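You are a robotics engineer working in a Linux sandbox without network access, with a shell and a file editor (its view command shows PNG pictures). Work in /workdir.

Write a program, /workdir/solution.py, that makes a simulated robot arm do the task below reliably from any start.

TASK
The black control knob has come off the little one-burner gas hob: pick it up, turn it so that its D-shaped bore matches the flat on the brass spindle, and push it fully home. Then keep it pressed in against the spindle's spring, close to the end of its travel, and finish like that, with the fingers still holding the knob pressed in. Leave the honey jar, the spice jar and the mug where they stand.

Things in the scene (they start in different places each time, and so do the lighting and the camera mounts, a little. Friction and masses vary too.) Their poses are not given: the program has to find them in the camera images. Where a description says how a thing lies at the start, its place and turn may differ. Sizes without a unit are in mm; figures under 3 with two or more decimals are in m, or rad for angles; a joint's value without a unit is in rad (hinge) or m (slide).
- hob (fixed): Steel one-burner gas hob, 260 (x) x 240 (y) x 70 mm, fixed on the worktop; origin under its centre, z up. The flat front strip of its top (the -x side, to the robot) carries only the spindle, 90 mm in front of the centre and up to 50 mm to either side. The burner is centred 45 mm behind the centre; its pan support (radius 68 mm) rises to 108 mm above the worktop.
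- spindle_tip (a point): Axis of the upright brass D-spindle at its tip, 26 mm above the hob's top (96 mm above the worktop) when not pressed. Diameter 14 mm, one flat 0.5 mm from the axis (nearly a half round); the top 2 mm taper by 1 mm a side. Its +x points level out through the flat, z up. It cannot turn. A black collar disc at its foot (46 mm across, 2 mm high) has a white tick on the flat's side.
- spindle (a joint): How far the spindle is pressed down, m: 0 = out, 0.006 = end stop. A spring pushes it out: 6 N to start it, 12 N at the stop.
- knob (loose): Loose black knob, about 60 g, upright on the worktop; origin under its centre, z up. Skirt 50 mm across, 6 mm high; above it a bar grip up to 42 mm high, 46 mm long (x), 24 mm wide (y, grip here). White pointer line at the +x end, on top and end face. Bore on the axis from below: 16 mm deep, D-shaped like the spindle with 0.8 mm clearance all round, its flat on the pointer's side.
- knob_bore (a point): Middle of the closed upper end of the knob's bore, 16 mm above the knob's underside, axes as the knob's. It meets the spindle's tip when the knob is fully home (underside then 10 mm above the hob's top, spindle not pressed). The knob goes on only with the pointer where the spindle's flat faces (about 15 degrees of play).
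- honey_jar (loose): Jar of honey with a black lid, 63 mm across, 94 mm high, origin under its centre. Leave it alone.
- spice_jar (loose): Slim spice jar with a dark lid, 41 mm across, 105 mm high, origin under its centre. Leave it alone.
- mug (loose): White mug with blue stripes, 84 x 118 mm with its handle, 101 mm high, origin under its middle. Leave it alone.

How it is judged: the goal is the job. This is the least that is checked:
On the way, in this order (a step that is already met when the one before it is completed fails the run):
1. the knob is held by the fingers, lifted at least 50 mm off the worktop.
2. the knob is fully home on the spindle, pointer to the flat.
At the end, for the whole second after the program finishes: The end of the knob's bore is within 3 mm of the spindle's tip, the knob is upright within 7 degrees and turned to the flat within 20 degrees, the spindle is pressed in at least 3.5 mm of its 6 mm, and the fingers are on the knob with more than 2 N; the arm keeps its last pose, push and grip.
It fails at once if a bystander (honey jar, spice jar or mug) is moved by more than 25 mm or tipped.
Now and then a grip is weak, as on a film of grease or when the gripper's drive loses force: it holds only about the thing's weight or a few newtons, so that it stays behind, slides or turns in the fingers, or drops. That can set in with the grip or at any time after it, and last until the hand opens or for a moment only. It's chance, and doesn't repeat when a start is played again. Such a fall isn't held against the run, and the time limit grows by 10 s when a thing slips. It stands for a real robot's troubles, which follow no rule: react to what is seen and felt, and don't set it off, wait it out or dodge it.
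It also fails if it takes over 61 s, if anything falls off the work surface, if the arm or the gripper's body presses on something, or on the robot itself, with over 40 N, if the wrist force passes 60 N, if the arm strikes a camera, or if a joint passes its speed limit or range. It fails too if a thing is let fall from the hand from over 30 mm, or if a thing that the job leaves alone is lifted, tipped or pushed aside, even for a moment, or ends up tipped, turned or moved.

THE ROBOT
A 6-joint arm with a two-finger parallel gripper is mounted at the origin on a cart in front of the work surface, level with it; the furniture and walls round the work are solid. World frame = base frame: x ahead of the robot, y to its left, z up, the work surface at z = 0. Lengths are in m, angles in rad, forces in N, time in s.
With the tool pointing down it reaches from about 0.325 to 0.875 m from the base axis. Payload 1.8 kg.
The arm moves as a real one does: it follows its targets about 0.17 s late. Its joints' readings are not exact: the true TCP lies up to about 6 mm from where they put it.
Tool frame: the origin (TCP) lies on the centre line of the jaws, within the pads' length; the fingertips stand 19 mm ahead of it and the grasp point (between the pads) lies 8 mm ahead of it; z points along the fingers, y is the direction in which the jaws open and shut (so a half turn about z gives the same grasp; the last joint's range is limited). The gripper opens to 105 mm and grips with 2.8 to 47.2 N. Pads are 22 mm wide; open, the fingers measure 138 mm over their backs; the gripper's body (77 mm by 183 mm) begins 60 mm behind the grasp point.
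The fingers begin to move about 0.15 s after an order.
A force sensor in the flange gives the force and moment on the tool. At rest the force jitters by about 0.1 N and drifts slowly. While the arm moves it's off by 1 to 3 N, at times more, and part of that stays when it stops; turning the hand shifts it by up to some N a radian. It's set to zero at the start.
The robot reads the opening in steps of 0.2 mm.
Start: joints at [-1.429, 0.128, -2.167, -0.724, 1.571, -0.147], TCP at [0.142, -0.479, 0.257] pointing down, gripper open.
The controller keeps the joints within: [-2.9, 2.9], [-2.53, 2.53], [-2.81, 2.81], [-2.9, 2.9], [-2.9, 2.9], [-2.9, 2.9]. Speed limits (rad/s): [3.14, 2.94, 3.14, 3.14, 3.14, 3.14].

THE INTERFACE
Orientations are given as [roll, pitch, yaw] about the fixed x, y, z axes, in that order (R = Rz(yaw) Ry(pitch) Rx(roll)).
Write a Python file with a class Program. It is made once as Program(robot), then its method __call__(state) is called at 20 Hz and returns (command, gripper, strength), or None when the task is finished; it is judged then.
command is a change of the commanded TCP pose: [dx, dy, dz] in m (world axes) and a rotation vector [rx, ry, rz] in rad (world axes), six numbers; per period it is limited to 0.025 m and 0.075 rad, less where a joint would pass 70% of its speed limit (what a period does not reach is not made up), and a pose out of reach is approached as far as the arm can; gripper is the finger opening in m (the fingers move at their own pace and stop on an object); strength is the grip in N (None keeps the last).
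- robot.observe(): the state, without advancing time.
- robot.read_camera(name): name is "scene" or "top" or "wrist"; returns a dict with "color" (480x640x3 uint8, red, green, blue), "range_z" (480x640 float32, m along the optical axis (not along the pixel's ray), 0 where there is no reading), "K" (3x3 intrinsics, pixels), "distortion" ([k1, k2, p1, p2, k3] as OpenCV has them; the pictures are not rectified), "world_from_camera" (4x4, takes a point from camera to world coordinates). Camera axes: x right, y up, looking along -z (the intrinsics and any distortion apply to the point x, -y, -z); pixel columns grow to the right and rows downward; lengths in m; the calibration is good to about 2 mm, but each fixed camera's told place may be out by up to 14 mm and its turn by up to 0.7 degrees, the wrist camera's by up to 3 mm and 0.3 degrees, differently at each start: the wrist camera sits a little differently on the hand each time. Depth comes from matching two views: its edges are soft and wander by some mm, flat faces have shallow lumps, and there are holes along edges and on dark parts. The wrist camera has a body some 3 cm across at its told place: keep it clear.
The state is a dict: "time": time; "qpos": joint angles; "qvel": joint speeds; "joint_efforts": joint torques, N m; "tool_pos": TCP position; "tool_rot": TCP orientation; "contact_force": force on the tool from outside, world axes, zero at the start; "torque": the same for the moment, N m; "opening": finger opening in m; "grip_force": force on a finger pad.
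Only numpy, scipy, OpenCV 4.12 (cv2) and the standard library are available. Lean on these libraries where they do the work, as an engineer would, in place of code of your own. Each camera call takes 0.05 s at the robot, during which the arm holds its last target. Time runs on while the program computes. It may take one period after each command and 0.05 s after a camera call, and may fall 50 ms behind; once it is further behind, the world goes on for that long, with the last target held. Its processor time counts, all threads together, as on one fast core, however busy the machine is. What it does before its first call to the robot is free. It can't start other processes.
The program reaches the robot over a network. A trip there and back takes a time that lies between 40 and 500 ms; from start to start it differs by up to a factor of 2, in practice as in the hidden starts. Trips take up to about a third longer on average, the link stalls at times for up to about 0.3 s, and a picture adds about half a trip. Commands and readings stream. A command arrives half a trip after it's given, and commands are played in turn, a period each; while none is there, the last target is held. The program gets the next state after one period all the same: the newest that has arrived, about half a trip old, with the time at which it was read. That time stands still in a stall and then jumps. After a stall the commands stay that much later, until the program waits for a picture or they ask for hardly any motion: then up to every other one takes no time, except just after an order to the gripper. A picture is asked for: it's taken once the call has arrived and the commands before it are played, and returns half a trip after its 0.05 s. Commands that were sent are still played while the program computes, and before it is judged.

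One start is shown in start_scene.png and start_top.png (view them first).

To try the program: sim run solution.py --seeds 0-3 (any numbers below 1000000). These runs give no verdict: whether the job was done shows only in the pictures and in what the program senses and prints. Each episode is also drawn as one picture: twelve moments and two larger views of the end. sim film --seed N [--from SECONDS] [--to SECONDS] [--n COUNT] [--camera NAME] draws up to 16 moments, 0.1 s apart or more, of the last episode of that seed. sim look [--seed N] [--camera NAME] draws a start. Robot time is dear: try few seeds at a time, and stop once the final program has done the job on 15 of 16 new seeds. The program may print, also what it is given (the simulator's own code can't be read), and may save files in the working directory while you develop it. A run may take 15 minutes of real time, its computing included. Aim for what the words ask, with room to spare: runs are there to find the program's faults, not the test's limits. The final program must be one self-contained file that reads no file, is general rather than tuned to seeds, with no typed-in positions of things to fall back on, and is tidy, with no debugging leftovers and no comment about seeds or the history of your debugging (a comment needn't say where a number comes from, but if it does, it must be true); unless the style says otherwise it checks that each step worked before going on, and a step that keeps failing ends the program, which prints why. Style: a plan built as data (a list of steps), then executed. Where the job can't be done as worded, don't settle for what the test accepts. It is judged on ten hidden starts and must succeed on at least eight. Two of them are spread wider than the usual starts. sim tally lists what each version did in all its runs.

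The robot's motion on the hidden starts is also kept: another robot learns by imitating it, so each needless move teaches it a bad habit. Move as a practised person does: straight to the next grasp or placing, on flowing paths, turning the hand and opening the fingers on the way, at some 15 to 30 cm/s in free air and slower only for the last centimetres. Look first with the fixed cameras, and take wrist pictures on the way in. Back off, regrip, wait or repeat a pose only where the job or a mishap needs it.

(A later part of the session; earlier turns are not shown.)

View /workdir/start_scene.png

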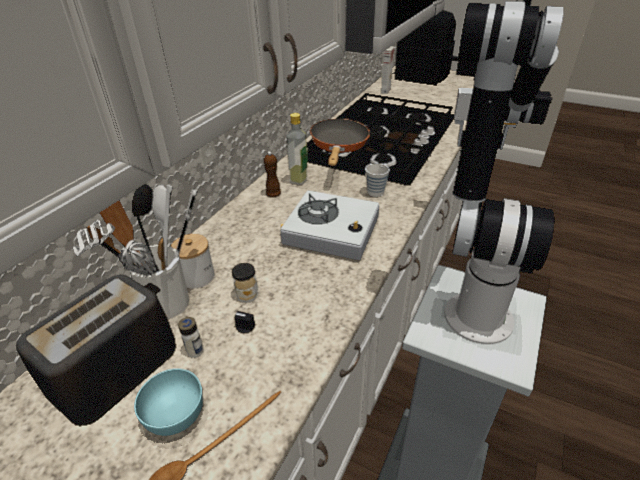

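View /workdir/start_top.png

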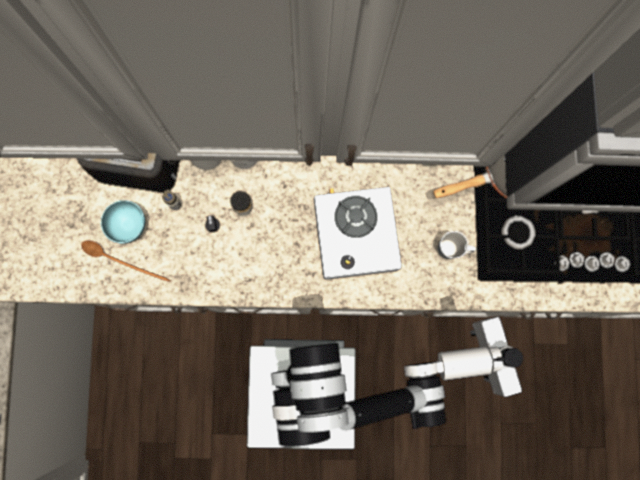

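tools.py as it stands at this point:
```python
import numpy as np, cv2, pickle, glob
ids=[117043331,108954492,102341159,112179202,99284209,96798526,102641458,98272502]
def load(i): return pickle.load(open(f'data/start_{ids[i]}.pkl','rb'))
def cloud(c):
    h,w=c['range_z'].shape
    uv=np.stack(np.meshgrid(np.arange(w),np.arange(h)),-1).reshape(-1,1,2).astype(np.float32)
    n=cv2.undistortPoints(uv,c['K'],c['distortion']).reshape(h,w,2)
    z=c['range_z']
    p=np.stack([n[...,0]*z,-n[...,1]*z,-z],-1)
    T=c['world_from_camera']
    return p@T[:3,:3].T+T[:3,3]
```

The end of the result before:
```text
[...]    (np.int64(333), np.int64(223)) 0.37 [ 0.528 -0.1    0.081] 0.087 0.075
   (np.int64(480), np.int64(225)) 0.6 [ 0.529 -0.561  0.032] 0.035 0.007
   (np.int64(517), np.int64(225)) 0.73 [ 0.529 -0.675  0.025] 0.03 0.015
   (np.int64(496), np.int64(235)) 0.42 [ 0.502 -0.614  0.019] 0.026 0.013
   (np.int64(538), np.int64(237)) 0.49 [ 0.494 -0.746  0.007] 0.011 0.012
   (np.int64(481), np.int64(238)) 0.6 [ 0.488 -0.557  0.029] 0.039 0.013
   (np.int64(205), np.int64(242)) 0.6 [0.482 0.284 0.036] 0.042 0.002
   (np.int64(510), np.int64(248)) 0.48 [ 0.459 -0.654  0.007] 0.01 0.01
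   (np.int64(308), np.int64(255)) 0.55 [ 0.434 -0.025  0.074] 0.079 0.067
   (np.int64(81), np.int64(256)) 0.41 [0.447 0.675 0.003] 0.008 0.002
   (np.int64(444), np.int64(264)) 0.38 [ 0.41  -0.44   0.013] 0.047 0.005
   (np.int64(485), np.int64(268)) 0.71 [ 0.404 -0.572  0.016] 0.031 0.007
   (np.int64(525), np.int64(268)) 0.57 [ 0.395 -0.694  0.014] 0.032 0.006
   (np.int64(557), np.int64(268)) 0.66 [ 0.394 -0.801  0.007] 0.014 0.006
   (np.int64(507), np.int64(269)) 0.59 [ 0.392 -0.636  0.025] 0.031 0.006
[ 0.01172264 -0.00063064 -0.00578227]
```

```bash
cd /workdir; cat > part_coarse.py <<'E'

def disc(radius):
    n = int(np.ceil(radius))
    y, x = np.mgrid[-n:n + 1, -n:n + 1]
    return (np.hypot(x, y) <= radius).astype(np.float32)

def survey(v):
    m=np.zeros(v.depth.shape,bool);m[::4,::4]=1
    P=v.cloud(m);P=P[(abs(P[:,2])<.04)&(P[:,0]>.3)&(np.hypot(P[:,0],P[:,1])<.85)]
    A=np.c_[P[:,:2],np.ones(len(P))];c=np.array([0,0,np.median(P[:,2])])
    for t in (.015,.01,.008):
        k=abs(A@c-P[:,2])<t;c=np.linalg.lstsq(A[k],P[k,2],rcond=None)[0]
    g=v.color.mean(2)
    px=v.K[0,0]/v.eye[2]
    d=disc(.021*px)
    inner=cv2.filter2D(g,-1,d/d.sum())
    ring=disc(.042*px);ring-=np.pad(disc(.032*px),(len(ring)-len(disc(.032*px)))//2)
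    outer=cv2.filter2D(g,-1,ring/ring.sum())
    s=(outer-inner)/(outer+20)
    pk=np.argwhere((s==ndimage.maximum_filter(s,15))&(s>.3))
    K=[];S=[]
    yy,xx=np.ogrid[:480,:640]
    for r,cc in pk:
        d=np.hypot(yy-r,xx-cc)/px
        a=v.cloud(d<.015);b=v.cloud((d>.032)&(d<.042))
        if len(a)<5 or len(b)<5: continue
        h=lambda p:p[:,2]-p[:,:2]@c[:2]-c[2]
        sc=1-np.median(g[d<.021])/np.percentile(g[(d>.032)&(d<.042)],15)
        ha,hb=np.percentile(h(a),80),np.median(h(b))
        if abs(hb)<.012 and .018<ha<.06: K.append((sc,cc,r))
        if abs(hb-.07)<.012 and .06<ha<.1: S.append((sc,cc,r))
    K.sort();S.sort()
    k=v.on_plane(K[-1][1:],.02+c[2])[0];s=v.on_plane(S[-1][1:],.072+c[2])[0]
    return k,s,K,S
E
cat part_vision.py part_coarse.py > m1.py; python3 -c "
from m1 import *;from tools import load
for i in range(8):
    k,s,K,S=survey(View(load(i)['top']));print(k.round(3),s.round(3),[round(float(a[0]),2) for a in K[-3:]],[round(float(a[0]),2) for a in S[-3:]])
"
cat m1.py > ex.py; cat >> ex.py <<'E'
import pickle
def down(yaw): return Rotation.from_euler('xyz',[np.pi,0,yaw])
class Program:
    def __init__(s,robot):
        s.r=robot; s.g=s.run(); s.log=[]; s.shots=[]; s.open=.105
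    def __call__(s,st):
        s.st=st
        try: c=next(s.g)
        except StopIteration:
            pickle.dump((s.log,s.shots),open('/workdir/data/ex_%d.pkl'%s.key,'wb')); print(s.key); return None
        s.log.append((st,s.p.copy())); return c,s.open,30.
    def move(s,p,yaw,T,arc=False):
        p0,y0=s.p.copy(),s.yaw;n=int(T*20);p=np.array(p)
        for i in range(1,n+1):
            u=i/n;u=u*u*(3-2*u)
            q=p0+(p-p0)*u
            if arc:
                r=np.hypot(*p0[:2])*(1-u)+np.hypot(*p[:2])*u;a=np.arctan2(p0[1],p0[0])*(1-u)+np.arctan2(p[1],p[0])*u
                q[:2]=r*np.cos(a),r*np.sin(a)
            s.yaw=y0+(yaw-y0)*u;R=down(s.yaw)
            c=np.r_[q-s.p,(R*s.R.inv()).as_rotvec()];s.p=q;s.R=R
            yield c
    def snap(s,wait):
        for i in range(wait): yield np.zeros(6)
        t=s.st['time'];c=s.r.read_camera('wrist');o=s.r.observe();s.shots.append((c,o,s.p.copy(),s.yaw));print('snap',t,o['time'],(o['tool_pos']-s.p).round(4))
    def run(s):
        s.p=s.st['tool_pos'].copy();s.R=Rotation.from_euler('xyz',s.st['tool_rot']);s.yaw=s.st['tool_rot'][2]
        c=s.r.read_camera('top');s.key=int(c['color'].astype(np.int64).sum())
        k,sp,_,_=survey(View(c))
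        s.open=.06
        yield from s.move([k[0],k[1],.12],0.2,3.5,True)
        yield from s.snap(0)
        yield from s.snap(0)
        yield from s.snap(10)
        yield from s.move([k[0],k[1],.075],0.2,.6)
        yield from s.snap(10)
        yield from s.move([k[0],k[1],.15],0.2,.6)
        yield from s.move([sp[0]-.04,sp[1],.15],-0.2,2)
        yield from s.snap(3)
        yield from s.snap(10)
        yield from s.move([sp[0],sp[1],.135],-0.2,.6)
        yield from s.snap(10)
E
sim run ex.py --seeds 0-1
```

```text
[0.482 0.366 0.032] [ 0.449 -0.097  0.084] [0.0, 0.04, 0.73] [0.01, 0.02, 0.71]
[0.404 0.307 0.026] [0.458 0.003 0.078] [0.11, 0.2, 0.78] [0.09, 0.1, 0.71]
[0.408 0.356 0.031] [ 0.496 -0.108  0.083] [0.31, 0.65, 0.68] [0.05, 0.08, 0.72]
[0.492 0.213 0.032] [ 0.453 -0.126  0.084] [0.53, 0.55, 0.56] [0.02, 0.03, 0.58]
[0.457 0.268 0.015] [ 0.483 -0.114  0.067] [-0.24, -0.11, 0.74] [0.03, 0.04, 0.71]
[0.438 0.295 0.012] [ 0.46  -0.112  0.064] [0.09, 0.43, 0.68] [0.05, 0.06, 0.65]
[0.459 0.247 0.019] [ 0.448 -0.081  0.071] [-0.07, 0.01, 0.57] [0.56]
[0.486 0.289 0.014] [ 0.436 -0.025  0.066] [0.3, 0.34, 0.68] [0.05, 0.07, 0.67]
seed 0: ran (13.56 s, 0.41 s of it while the program computed)
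  peaks (forces smoothed over 0.04 s; joint_speed as a share of its limit): {'wrist_N': 1.2, 'joint_speed': 0.27}
  printed:
    snap 4.125 4.425 [ 0.0001 -0.0021  0.0005]
    snap 4.125 4.725 [ 0.0003 -0.0009  0.001 ]
    snap 5.225 5.525 [-0.0004 -0.0001  0.0004]
    snap 6.625 6.925 [-0.0002 -0.0001  0.0008]
    snap 9.675 9.975 [0.0002 0.0001 0.0011]
    snap 10.475 10.775 [ 0.0004 -0.0007  0.0014]
    snap 11.875 12.175 [ 0.0002 -0.0006  0.0011]
    117043331
seed 1: ran (13.48 s, 0.54 s of it while the program computed)
  peaks (forces smoothed over 0.04 s; joint_speed as a share of its limit): {'wrist_N': 0.95, 'joint_speed': 0.26}
  printed:
    snap 4.2417 4.5167 [ 0.001  -0.0015  0.0013]
    snap 4.2417 4.7833 [ 0.0004 -0.0007  0.0011]
    snap 5.2833 5.5583 [ 0.0001 -0.0005  0.0009]
    snap 6.6583 6.9333 [ 0.0001 -0.0007  0.0009]
    snap 9.6833 9.9583 [ 0.0001 -0.0003  0.0012]
    snap 10.4583 10.7333 [ 0.0002 -0.0005  0.0013]
    snap 11.8333 12.1083 [ 0.0004 -0.0005  0.0013]
    108954492
seed 0 drawn, picture: /workdir/pics/film_10_0.png
seed 1 drawn, picture: /workdir/pics/film_10_1.png
2 run
```

```bash
cd /workdir; python3 -c "
from tools import *
L,S=pickle.load(open('data/ex_117043331.pkl','rb'))
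L2,S2=pickle.load(open('data/ex_108954492.pkl','rb'))
f=lambda s:s[0]['color'][...,::-1]
cv2.imwrite('a.png',np.vstack([np.hstack([f(S[0]),f(S[3]),f(S[5])]),np.hstack([f(S2[0]),f(S2[3]),f(S2[6])])]))
def z(s,c,r=80):
    a=s[0]['color'][c[1]-r:c[1]+r,c[0]-r:c[0]+r,::-1]; return cv2.resize((255*(a/255)**.6).astype(np.uint8),None,fx=4,fy=4,interpolation=cv2.INTER_NEAREST)
for s in S+S2:
    c,o,p,y=s
    from scipy.spatial.transform import Rotation as R
    T=np.eye(4);T[:3,:3]=R.from_euler('xyz',o['tool_rot']).as_matrix();T[:3,3]=o['tool_pos']
    X=np.linalg.inv(T)@c['world_from_camera'];print(X[:3,3].round(5),o['tool_rot'].round(4),o['contact_force'].round(2))
"
```

View /workdir/a.png

View /workdir/pics/film_10_0.png

```text
[ 0.07449 -0.01137 -0.13538] [-3.1415 -0.      0.1984] [-9.26 -5.21 -0.22]
[ 0.07238 -0.01857 -0.13515] [ 3.1415e+00 -2.1000e-03  1.9920e-01] [-8.73 -5.51 -0.18]
[ 0.07254 -0.01856 -0.13614] [ 3.1412e+00 -1.3000e-03  2.0100e-01] [-8.9  -5.93 -0.13]
[ 0.07257 -0.01862 -0.13542] [ 3.1407e+00 -2.2000e-03  2.0090e-01] [-9.1  -4.93 -0.13]
[ 0.07247 -0.02005 -0.135  ] [ 3.1413e+00 -1.8000e-03 -1.9970e-01] [-7.84 -2.63  0.18]
[ 0.07249 -0.01862 -0.1353 ] [ 3.1409 -0.0034 -0.2001] [-7.39 -2.37  0.05]
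[ 0.07244 -0.01859 -0.13526] [ 3.141  -0.0032 -0.2   ] [-7.48 -2.96 -0.25]
[ 0.07513 -0.01297 -0.13646] [-3.141e+00 -1.900e-03  1.982e-01] [1.74 6.96 0.06]
[ 0.07251 -0.01861 -0.13532] [ 3.1416e+00 -2.5000e-03  1.9940e-01] [ 1.55  7.11 -0.23]
[ 0.0725  -0.01858 -0.13532] [ 3.1414e+00 -2.1000e-03  2.0000e-01] [1.65 6.82 0.23]
[ 0.0725  -0.01858 -0.13533] [ 3.1407e+00 -2.2000e-03  2.0000e-01] [ 1.35  7.32 -0.04]
[ 0.07233 -0.01929 -0.13522] [ 3.141e+00 -2.600e-03 -1.997e-01] [1.7  5.15 0.17]
[ 0.0725  -0.0186  -0.13533] [-3.1415e+00 -3.0000e-03 -2.0000e-01] [2.   5.15 0.06]
[ 0.07245 -0.01857 -0.13528] [-3.1414 -0.0038 -0.2   ] [ 1.66  4.51 -0.14]
```

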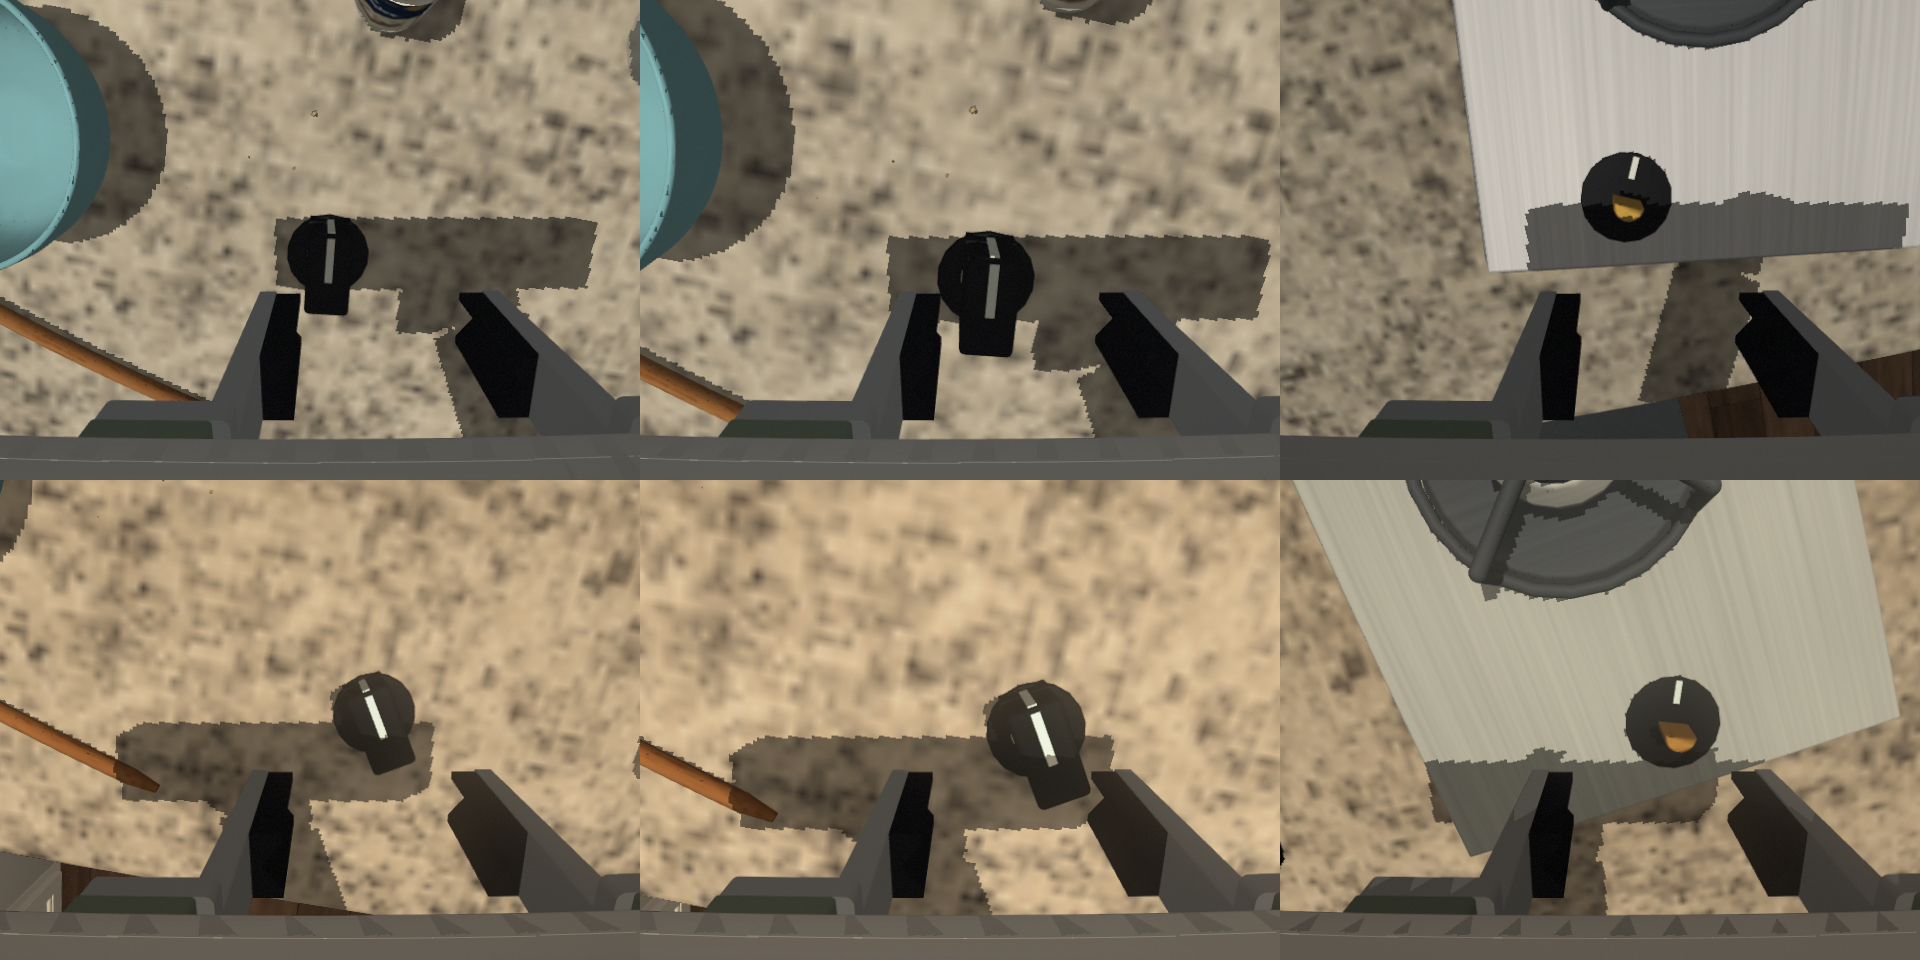

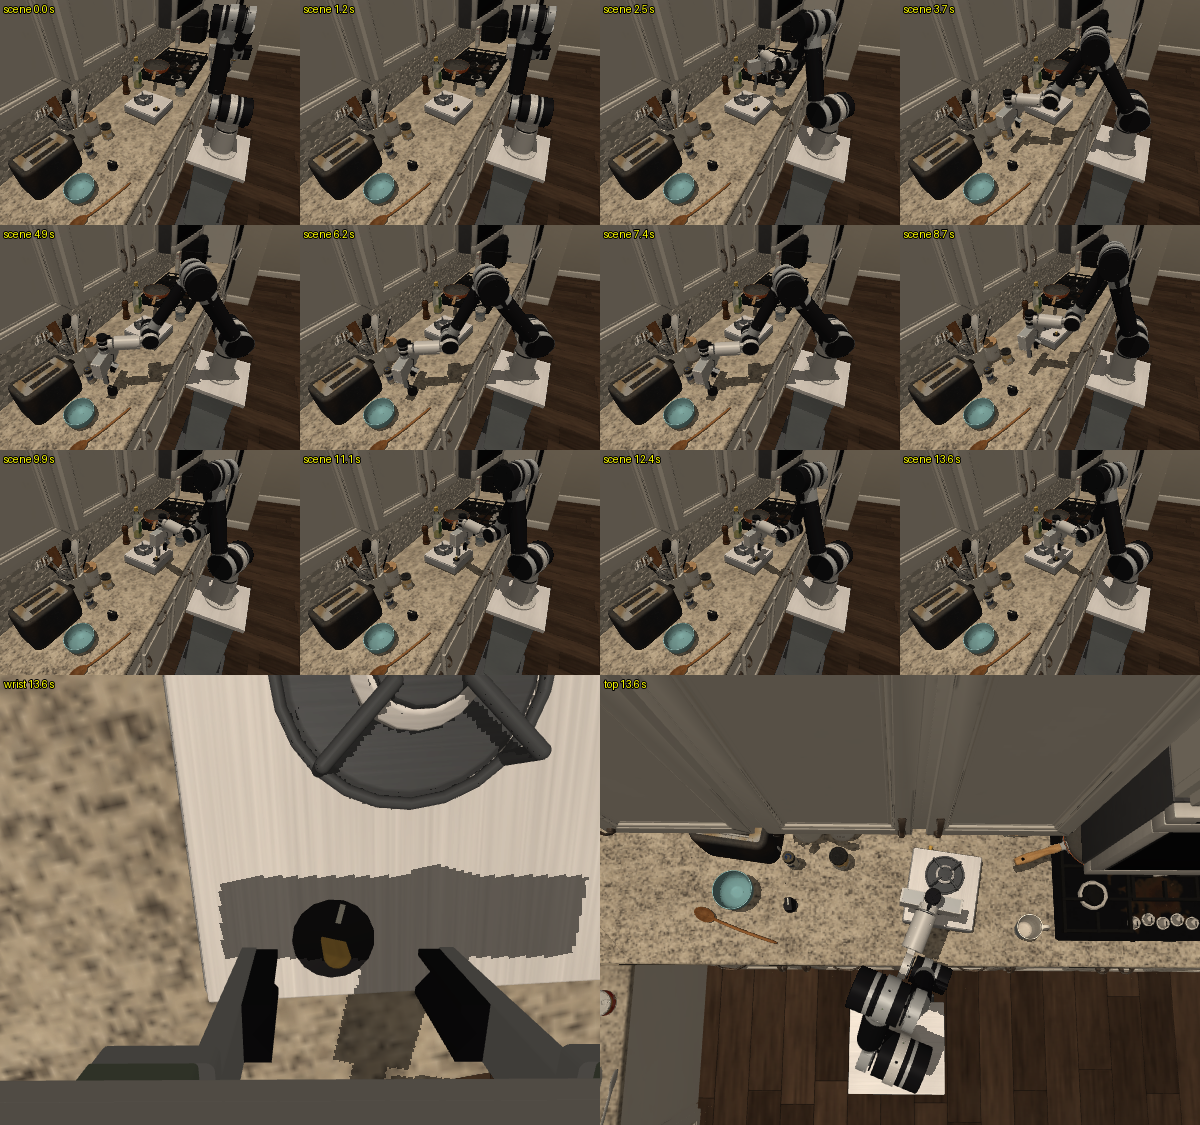

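```bash
cd /workdir; python3 -c "
from tools import *
from m1 import View
L,S=pickle.load(open('data/ex_117043331.pkl','rb'))
L2,S2=pickle.load(open('data/ex_108954492.pkl','rb'))
def z(s,c,r=75):
    a=s[0]['color'][c[1]-r:c[1]+r,c[0]-r:c[0]+r,::-1]; return cv2.resize((255*(a/255)**.55).astype(np.uint8),None,fx=4,fy=4,interpolation=cv2.INTER_NEAREST)
def h(s,z0):
    P=cloud(s[0]);a=cv2.applyColorMap(np.clip((P[...,2]-z0+.01)/.02*255,0,255).astype(np.uint8),cv2.COLORMAP_JET);a[s[0]['range_z']==0]=0
    return a[:,20:620]
cv2.imwrite('a.png',np.vstack([np.hstack([z(S[3],(345,290)),z(S2[3],(398,265)),z(S2[6],(392,240))]),np.hstack([z(S2[0],(375,240)),z(S[0],(325,265)),z(S[5],(345,197))]),np.hstack([h(S[3],0),h(S2[3],0),h(S2[6],.07)])]))
for SS in (S,S2):
  for i,s in enumerate(SS):
    P=cloud(s[0])[s[0]['range_z']>0];z0=0 if i<4 else .07
    P=P[abs(P[:,2]-z0)<.01];A=np.c_[P[:,:2]-s[2][:2],np.ones(len(P))];k=np.ones(len(P),bool)
    for t in (.005,.003,.002):
        c=np.linalg.lstsq(A[k],P[k,2],rcond=None)[0];k=abs(A@c-P[:,2])<t
    print(i,(c*1000).round(2),np.std((A@c-P[:,2])[k]))
"
```

View /workdir/a.png

```text
0 [-7.15  2.32 -1.71] 0.0006872763602104735
1 [-7.16  2.26 -1.77] 0.000688499885120717
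2 [-7.14  2.28 -1.78] 0.0006865723955297141
3 [-7.31  2.2  -1.86] 0.0006615164061324771
4 [-3.98  7.96 69.47] 0.0007217433101820533
5 [-4.    7.88 69.48] 0.0007204447076675342
6 [ 6.41  3.23 68.96] 0.0008253942034039721
0 [-6.88 -0.57 -3.55] 0.000691444119670636
1 [-6.85 -0.69 -3.56] 0.0006922104455099022
2 [-6.87 -0.69 -3.56] 0.0006890910408053351
3 [-7.01 -0.71 -3.26] 0.0006638849978046882
4 [-7.13  2.98 67.42] 0.0007323171539096047
5 [-6.99  3.19 67.42] 0.0007291540377216952
6 [ 1.15  3.02 67.02] 0.0007681032333798844
```

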